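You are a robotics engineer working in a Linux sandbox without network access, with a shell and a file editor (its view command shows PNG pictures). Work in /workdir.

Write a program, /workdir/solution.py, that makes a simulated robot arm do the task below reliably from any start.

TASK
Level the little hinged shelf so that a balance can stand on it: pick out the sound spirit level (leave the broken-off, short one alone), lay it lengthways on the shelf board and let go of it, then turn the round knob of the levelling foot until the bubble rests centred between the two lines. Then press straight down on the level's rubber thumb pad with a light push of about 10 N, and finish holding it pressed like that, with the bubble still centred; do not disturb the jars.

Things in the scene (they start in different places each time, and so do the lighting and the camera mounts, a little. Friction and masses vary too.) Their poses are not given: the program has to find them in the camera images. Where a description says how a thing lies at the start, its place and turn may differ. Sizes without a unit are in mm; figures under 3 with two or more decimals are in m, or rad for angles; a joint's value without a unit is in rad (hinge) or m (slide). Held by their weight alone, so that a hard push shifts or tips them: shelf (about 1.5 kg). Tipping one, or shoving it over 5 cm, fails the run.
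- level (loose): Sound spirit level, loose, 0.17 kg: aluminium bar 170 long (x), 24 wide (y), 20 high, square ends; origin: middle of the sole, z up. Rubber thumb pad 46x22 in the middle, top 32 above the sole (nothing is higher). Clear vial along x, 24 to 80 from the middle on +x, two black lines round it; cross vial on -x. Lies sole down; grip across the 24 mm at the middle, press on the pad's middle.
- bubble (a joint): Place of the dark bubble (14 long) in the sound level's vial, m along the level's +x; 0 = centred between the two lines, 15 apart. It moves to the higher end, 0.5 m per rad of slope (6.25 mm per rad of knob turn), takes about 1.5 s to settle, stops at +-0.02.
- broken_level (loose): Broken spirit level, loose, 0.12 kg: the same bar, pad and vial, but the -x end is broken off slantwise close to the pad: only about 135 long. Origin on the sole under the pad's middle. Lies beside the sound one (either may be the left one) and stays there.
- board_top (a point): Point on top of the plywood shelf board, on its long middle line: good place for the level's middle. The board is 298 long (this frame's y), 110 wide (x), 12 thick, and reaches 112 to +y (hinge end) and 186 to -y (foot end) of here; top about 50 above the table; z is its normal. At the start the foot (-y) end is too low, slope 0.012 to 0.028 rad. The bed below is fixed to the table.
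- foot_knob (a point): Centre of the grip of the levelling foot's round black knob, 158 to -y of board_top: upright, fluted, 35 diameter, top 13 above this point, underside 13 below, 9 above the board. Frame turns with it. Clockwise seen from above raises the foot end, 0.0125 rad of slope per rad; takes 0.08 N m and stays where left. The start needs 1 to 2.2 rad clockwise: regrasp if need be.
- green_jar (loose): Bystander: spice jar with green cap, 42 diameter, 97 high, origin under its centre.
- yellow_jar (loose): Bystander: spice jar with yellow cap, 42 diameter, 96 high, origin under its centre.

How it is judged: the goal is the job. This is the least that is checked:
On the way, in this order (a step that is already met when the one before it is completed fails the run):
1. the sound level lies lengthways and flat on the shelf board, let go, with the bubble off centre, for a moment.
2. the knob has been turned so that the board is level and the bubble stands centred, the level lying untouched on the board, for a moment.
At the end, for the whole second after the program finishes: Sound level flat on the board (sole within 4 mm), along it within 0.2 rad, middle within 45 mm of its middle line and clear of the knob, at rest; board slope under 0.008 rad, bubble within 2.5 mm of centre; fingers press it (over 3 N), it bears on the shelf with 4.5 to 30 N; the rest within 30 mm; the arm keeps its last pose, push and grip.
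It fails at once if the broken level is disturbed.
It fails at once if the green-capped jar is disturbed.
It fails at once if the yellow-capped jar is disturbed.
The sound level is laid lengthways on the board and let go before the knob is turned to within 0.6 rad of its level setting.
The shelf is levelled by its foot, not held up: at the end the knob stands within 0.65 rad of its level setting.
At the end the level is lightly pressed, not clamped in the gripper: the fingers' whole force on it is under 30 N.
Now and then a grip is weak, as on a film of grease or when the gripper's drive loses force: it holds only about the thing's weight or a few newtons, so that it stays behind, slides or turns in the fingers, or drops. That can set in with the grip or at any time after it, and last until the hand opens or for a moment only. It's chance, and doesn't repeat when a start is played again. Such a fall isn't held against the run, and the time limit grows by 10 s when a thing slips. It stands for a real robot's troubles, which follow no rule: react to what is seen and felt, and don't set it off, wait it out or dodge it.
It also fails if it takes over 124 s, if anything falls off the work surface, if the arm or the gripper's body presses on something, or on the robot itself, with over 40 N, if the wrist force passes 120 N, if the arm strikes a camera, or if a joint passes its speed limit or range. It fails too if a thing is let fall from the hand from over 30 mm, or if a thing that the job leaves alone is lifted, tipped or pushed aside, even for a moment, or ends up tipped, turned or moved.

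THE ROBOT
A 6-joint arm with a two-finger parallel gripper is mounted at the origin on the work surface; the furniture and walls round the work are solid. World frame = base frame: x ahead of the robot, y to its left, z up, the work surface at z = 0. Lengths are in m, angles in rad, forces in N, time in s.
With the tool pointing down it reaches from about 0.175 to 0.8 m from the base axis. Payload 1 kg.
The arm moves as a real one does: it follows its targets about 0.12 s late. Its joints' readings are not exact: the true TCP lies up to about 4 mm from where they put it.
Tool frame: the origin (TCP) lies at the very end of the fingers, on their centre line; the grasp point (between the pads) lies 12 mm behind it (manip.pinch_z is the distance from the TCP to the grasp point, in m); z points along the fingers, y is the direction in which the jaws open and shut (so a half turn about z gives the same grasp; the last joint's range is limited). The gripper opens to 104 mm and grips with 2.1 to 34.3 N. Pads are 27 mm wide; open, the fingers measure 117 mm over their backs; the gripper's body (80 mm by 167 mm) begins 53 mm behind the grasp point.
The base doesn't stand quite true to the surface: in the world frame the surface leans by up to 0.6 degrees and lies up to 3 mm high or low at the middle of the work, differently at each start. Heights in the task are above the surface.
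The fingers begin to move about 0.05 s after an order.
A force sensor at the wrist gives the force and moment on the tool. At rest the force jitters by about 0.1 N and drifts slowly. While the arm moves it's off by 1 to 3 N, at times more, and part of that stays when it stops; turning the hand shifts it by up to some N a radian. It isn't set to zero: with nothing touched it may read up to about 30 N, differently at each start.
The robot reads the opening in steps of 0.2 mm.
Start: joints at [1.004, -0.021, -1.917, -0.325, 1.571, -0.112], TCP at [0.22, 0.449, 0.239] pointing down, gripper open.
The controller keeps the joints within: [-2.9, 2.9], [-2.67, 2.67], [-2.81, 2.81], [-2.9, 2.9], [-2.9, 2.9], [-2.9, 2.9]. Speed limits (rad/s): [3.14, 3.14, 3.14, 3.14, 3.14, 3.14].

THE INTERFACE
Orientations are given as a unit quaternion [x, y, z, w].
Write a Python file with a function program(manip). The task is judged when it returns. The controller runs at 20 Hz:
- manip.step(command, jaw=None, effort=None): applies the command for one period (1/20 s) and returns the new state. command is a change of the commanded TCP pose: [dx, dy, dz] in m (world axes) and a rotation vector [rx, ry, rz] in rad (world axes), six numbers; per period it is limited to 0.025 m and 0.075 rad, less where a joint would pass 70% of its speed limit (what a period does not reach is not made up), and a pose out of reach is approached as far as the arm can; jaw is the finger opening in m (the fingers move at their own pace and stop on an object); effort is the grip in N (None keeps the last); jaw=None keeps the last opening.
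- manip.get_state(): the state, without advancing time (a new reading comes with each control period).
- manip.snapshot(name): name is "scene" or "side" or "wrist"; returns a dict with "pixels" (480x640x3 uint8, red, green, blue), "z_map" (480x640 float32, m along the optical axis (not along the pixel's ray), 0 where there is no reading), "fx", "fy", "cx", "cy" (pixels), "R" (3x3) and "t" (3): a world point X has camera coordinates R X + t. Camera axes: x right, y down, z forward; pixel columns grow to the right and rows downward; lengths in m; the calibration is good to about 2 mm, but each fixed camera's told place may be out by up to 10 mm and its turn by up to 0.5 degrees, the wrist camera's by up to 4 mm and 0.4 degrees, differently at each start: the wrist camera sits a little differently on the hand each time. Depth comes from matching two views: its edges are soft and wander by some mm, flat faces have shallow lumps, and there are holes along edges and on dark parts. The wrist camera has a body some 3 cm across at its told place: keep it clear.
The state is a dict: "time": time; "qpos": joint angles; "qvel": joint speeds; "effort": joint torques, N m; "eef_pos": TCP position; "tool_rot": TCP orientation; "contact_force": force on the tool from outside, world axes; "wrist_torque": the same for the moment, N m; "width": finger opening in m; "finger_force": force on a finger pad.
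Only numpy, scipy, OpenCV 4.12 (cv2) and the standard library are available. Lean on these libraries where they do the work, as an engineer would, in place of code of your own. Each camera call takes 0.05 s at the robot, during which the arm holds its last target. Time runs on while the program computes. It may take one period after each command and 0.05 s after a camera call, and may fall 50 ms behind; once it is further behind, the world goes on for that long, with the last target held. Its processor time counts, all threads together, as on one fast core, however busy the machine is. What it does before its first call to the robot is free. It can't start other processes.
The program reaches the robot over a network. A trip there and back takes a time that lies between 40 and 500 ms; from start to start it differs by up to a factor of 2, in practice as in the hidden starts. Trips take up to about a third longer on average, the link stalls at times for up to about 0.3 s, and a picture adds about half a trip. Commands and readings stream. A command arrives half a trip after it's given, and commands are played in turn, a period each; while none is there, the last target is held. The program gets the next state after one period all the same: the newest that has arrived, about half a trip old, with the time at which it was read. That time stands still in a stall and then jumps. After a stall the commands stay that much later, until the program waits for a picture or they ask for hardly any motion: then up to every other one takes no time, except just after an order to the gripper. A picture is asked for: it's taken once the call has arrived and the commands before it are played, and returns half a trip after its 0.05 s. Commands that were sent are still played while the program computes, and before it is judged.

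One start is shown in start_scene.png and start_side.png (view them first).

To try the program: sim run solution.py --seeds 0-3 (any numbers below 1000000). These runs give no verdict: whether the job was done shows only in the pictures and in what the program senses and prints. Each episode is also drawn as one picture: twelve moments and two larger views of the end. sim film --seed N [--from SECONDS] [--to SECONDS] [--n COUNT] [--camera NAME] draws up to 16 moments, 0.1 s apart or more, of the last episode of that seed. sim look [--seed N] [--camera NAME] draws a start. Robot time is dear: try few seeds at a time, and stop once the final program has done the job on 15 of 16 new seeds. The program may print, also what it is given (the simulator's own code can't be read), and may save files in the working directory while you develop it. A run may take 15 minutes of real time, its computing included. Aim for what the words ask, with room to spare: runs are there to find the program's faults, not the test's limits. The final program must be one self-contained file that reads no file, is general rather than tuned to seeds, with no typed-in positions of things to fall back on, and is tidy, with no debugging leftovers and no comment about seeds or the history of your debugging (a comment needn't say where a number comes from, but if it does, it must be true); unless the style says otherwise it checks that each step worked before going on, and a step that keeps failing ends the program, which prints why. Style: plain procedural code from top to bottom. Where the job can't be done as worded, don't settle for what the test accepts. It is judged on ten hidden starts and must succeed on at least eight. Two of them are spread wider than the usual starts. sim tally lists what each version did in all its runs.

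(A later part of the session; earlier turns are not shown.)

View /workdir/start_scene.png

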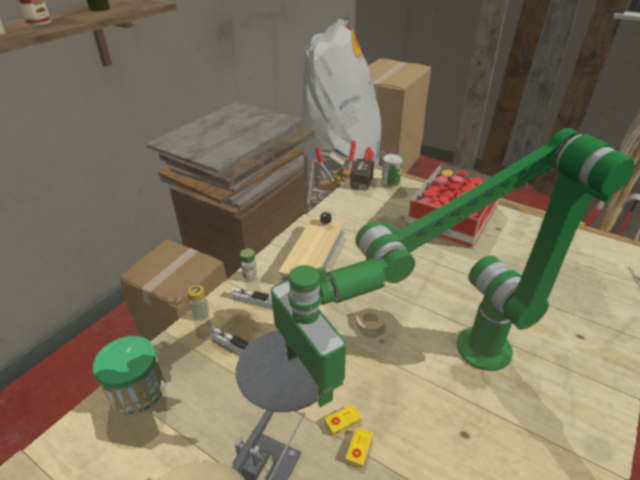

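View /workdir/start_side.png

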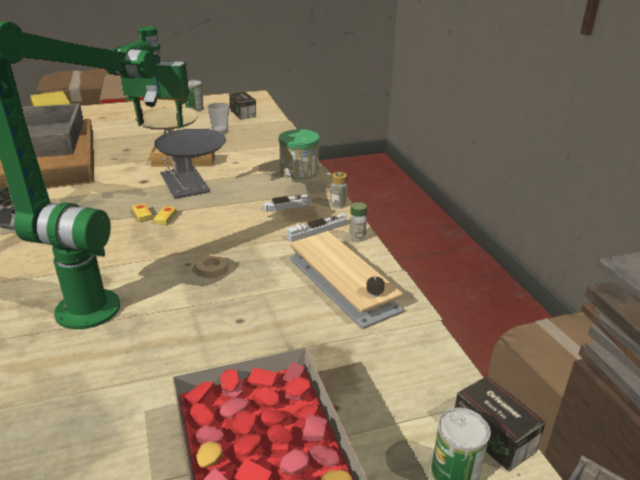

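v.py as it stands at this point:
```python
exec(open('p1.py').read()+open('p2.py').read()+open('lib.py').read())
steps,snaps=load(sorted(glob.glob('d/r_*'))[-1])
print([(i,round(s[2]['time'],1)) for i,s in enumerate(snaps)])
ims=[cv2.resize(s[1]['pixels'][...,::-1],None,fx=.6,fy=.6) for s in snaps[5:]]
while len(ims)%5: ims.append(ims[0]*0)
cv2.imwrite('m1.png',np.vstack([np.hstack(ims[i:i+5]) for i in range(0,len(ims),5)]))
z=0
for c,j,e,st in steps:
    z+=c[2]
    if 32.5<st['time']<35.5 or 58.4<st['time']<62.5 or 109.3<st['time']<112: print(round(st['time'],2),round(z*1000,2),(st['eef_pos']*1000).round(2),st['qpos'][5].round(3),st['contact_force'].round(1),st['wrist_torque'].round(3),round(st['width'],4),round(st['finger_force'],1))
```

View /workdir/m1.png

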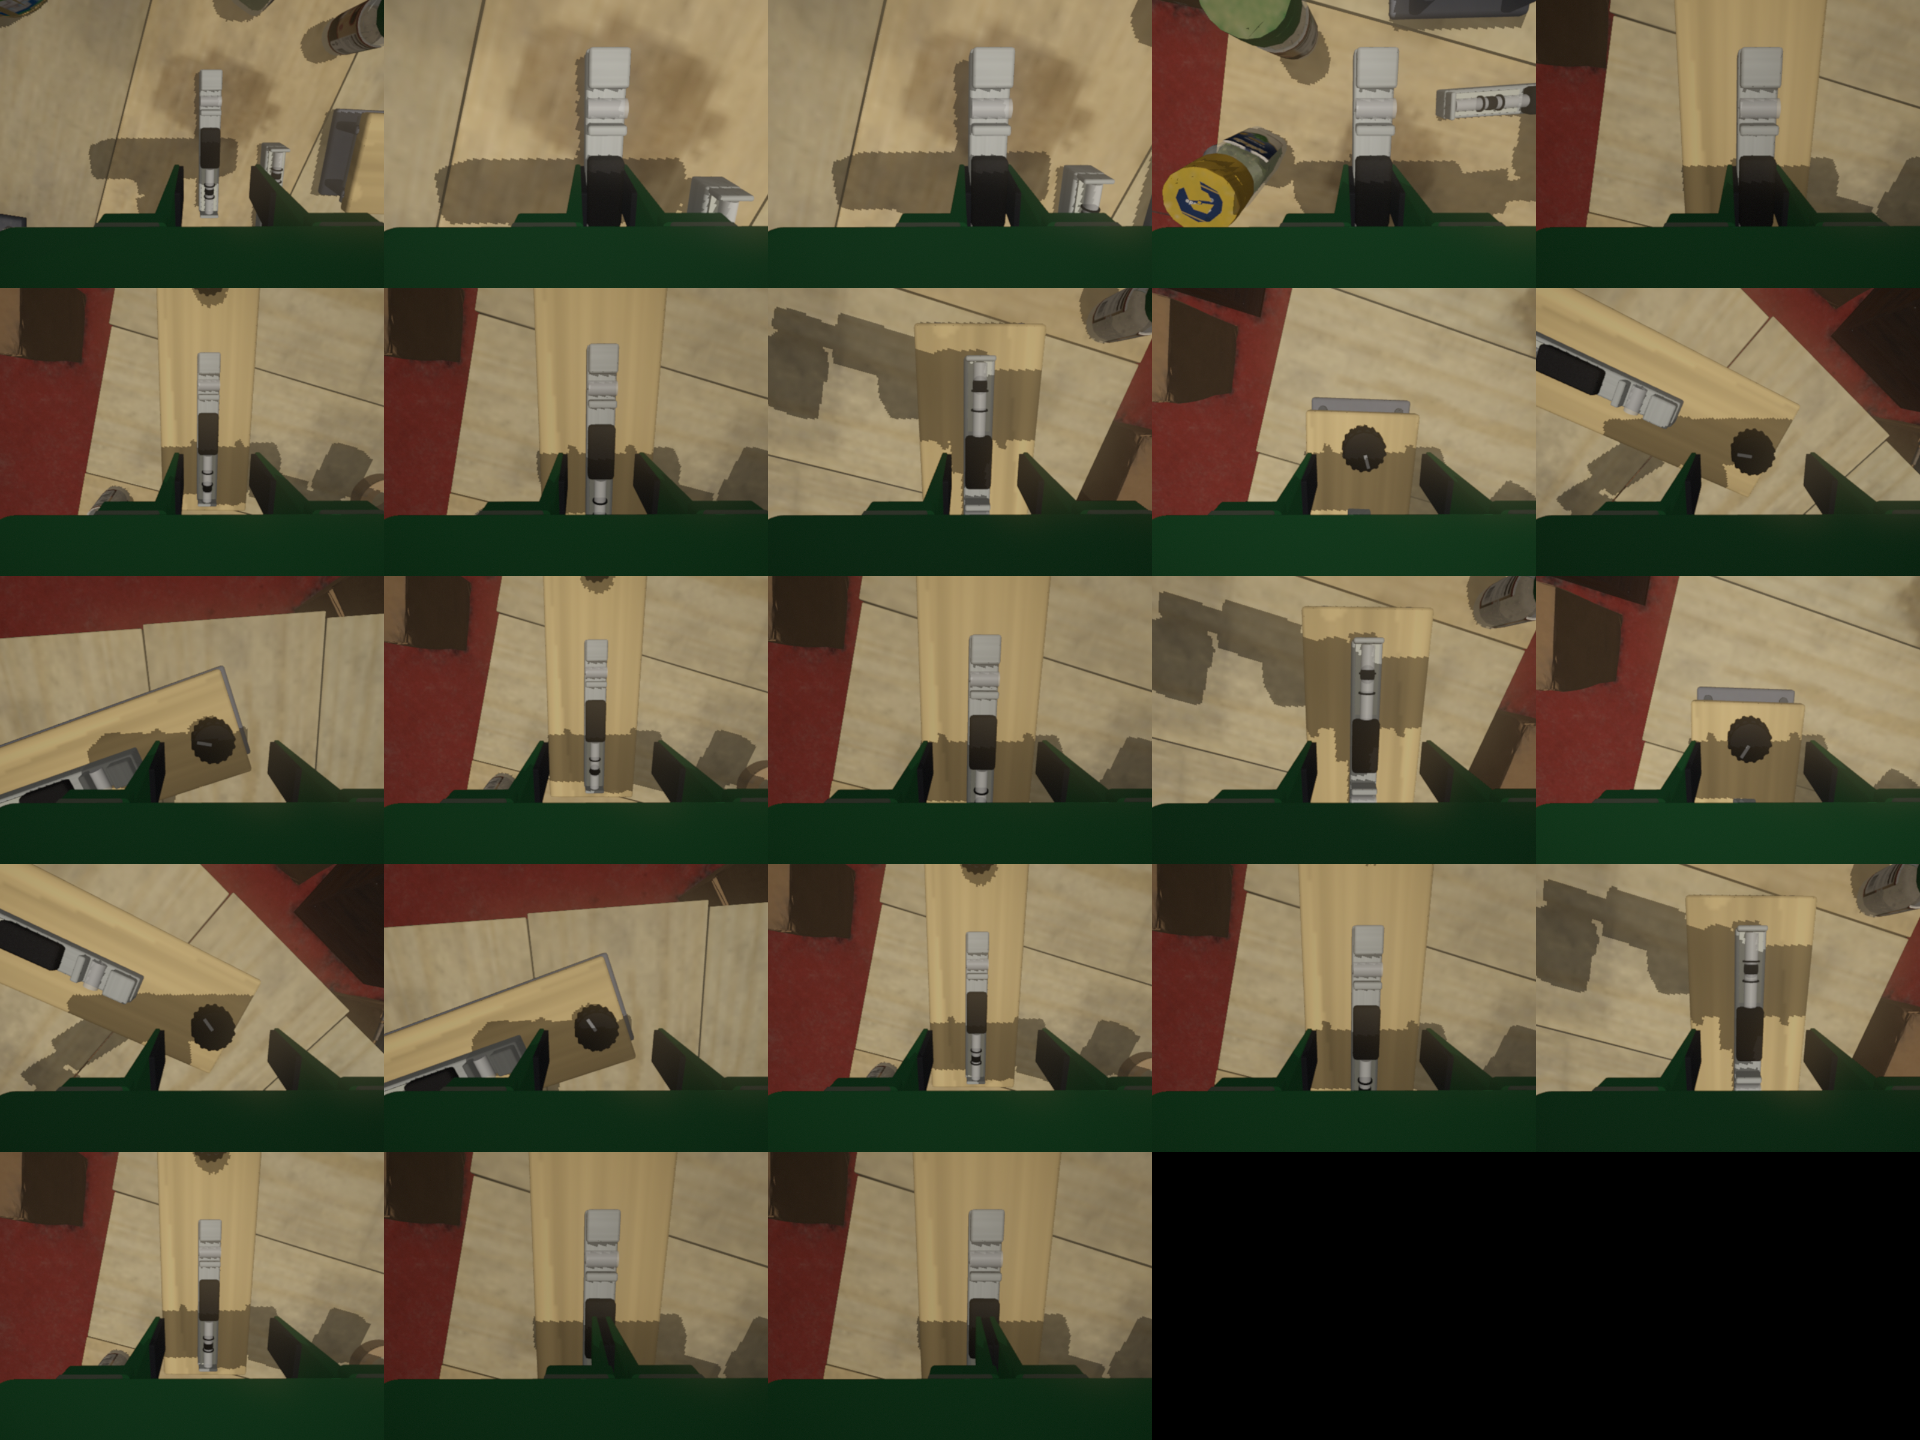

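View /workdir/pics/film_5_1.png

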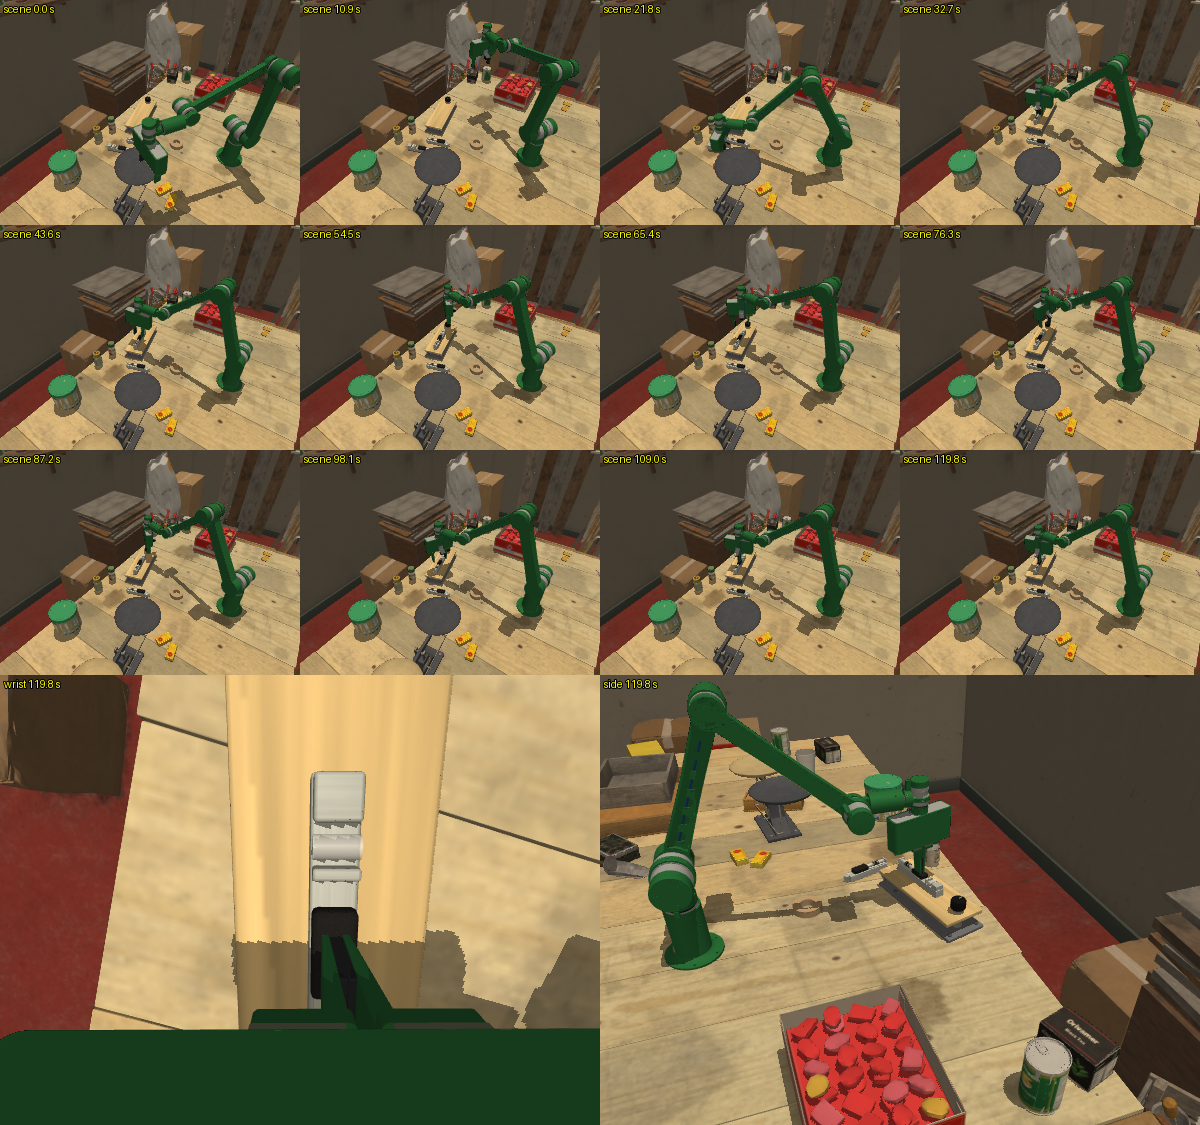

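```bash
cd /workdir; cat > v.py <<'E'
exec(open('p1.py').read()+open('p2.py').read()+open('lib.py').read())
steps,snaps=load(sorted(glob.glob('d/r_*'))[-1])
vs=views_of(snaps);pts,_=gather(vs[:5]);table=fit_plane(pts[np.abs(pts[:,2])<.02][::20],(.012,.005,.003))
rows=[]
for i in (10,12,18,24,22):
    v=vs[i];lv=find_sound_level([v],table) if i in (10,22) else find_sound_level([v,vs[i-1]],table)
    if np.sin(lv[3])<0: lv=compose(lv,np.array([0,0,0,np.pi,0,0]))
    X,Y=np.meshgrid(np.arange(-.09,.09,.0001),np.arange(.015,-.015,-.0001))
    W=to_world(lv,np.c_[X.ravel(),Y.ravel(),0*X.ravel()+.027]);uv=(W-v['eye'])@v['R'].T@v['K'].T;uv=(uv[:,:2]/uv[:,2:]).reshape(*X.shape,2).astype('f4')
    rows.append(cv2.remap(snaps[i][1]['pixels'][...,::-1].copy(),uv,None,cv2.INTER_CUBIC))
    L=to_local(lv,v['points'][v['valid']]);L=L[abs(L[:,1])<.002]
    print([(x,round(np.median(L[abs(L[:,0]*1000-x)<1.5,2])*1000,1)) for x in range(-80,85,8)])
cv2.imwrite('m1.png',np.vstack(rows))
E
python3 v.py 2>&1 | sed 's/np.float64//g'
```

View /workdir/m1.png

```text
numpy/_core/fromnumeric.py:3860: RuntimeWarning: Mean of empty slice.
  return _methods._mean(a, axis=axis, dtype=dtype,
numpy/_core/_methods.py:144: RuntimeWarning: invalid value encountered in scalar divide
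  ret = ret.dtype.type(ret / rcount)
cand 0.4 [0.57   0.0405 0.0506 1.8369 0.     0.    ] 0.028 0.0419 0.021 [0.0826 0.0862]
[(-80, (30.3)), (-72, (29.9)), (-64, (19.2)), (-56, (30.3)), (-48, (21.3)), (-40, (30.3)), (-32, (19.0)), (-24, (30.0)), (-16, (31.6)), (-8, (31.7)), (0, (32.0)), (8, (32.4)), (16, (32.1)), (24, (31.2)), (32, (31.7)), (40, (31.9)), (48, (31.9)), (56, (32.4)), (64, (33.0)), (72, (32.6)), (80, (33.4))]
cand 0.4 [0.5688 0.0359 0.0508 1.8655 0.     0.    ] 0.024 0.0503 0.0274 [0.0825 0.0825]
[(-80, (nan)), (-72, (nan)), (-64, (nan)), (-56, (nan)), (-48, (27.1)), (-40, (25.9)), (-32, (19.5)), (-24, (30.4)), (-16, (32.0)), (-8, (32.2)), (0, (32.3)), (8, (32.3)), (16, (32.2)), (24, (31.2)), (32, (31.1)), (40, (31.8)), (48, (31.8)), (56, (32.9)), (64, (32.7)), (72, (32.9)), (80, (33.5))]
cand 0.4 [0.5687 0.0363 0.0518 1.8675 0.     0.    ] 0.012 0.049 0.0275 [0.0828 0.0822]
[(-80, (nan)), (-72, (nan)), (-64, (nan)), (-56, (nan)), (-48, (28.1)), (-40, (26.0)), (-32, (19.8)), (-24, (31.3)), (-16, (31.9)), (-8, (31.9)), (0, (32.1)), (8, (32.3)), (16, (32.2)), (24, (31.1)), (32, (31.3)), (40, (31.4)), (48, (31.4)), (56, (32.5)), (64, (31.8)), (72, (31.6)), (80, (32.8))]
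cand 0.4 [0.5692 0.036  0.0528 1.8744 0.     0.    ] 0.003 0.0516 0.0275 [0.0828 0.0813]
[(-80, (nan)), (-72, (nan)), (-64, (nan)), (-56, (nan)), (-48, (28.0)), (-40, (27.9)), (-32, (20.0)), (-24, (31.6)), (-16, (31.9)), (-8, (32.1)), (0, (32.1)), (8, (32.1)), (16, (32.0)), (24, (30.8)), (32, (30.6)), (40, (30.9)), (48, (30.9)), (56, (31.2)), (64, (31.0)), (72, (30.9)), (80, (31.6))]
cand 0.55 [0.5711 0.0393 0.0526 1.8478 0.     0.    ] 0.004 0.0458 0.0219 [0.0842 0.0833]
[(-80, (31.8)), (-72, (31.4)), (-64, (28.2)), (-56, (30.1)), (-48, (29.2)), (-40, (31.6)), (-32, (19.6)), (-24, (21.5)), (-16, (32.1)), (-8, (31.6)), (0, (31.9)), (8, (31.9)), (16, (32.2)), (24, (30.6)), (32, (31.1)), (40, (31.3)), (48, (31.1)), (56, (31.2)), (64, (31.2)), (72, (30.9)), (80, (31.3))]
```

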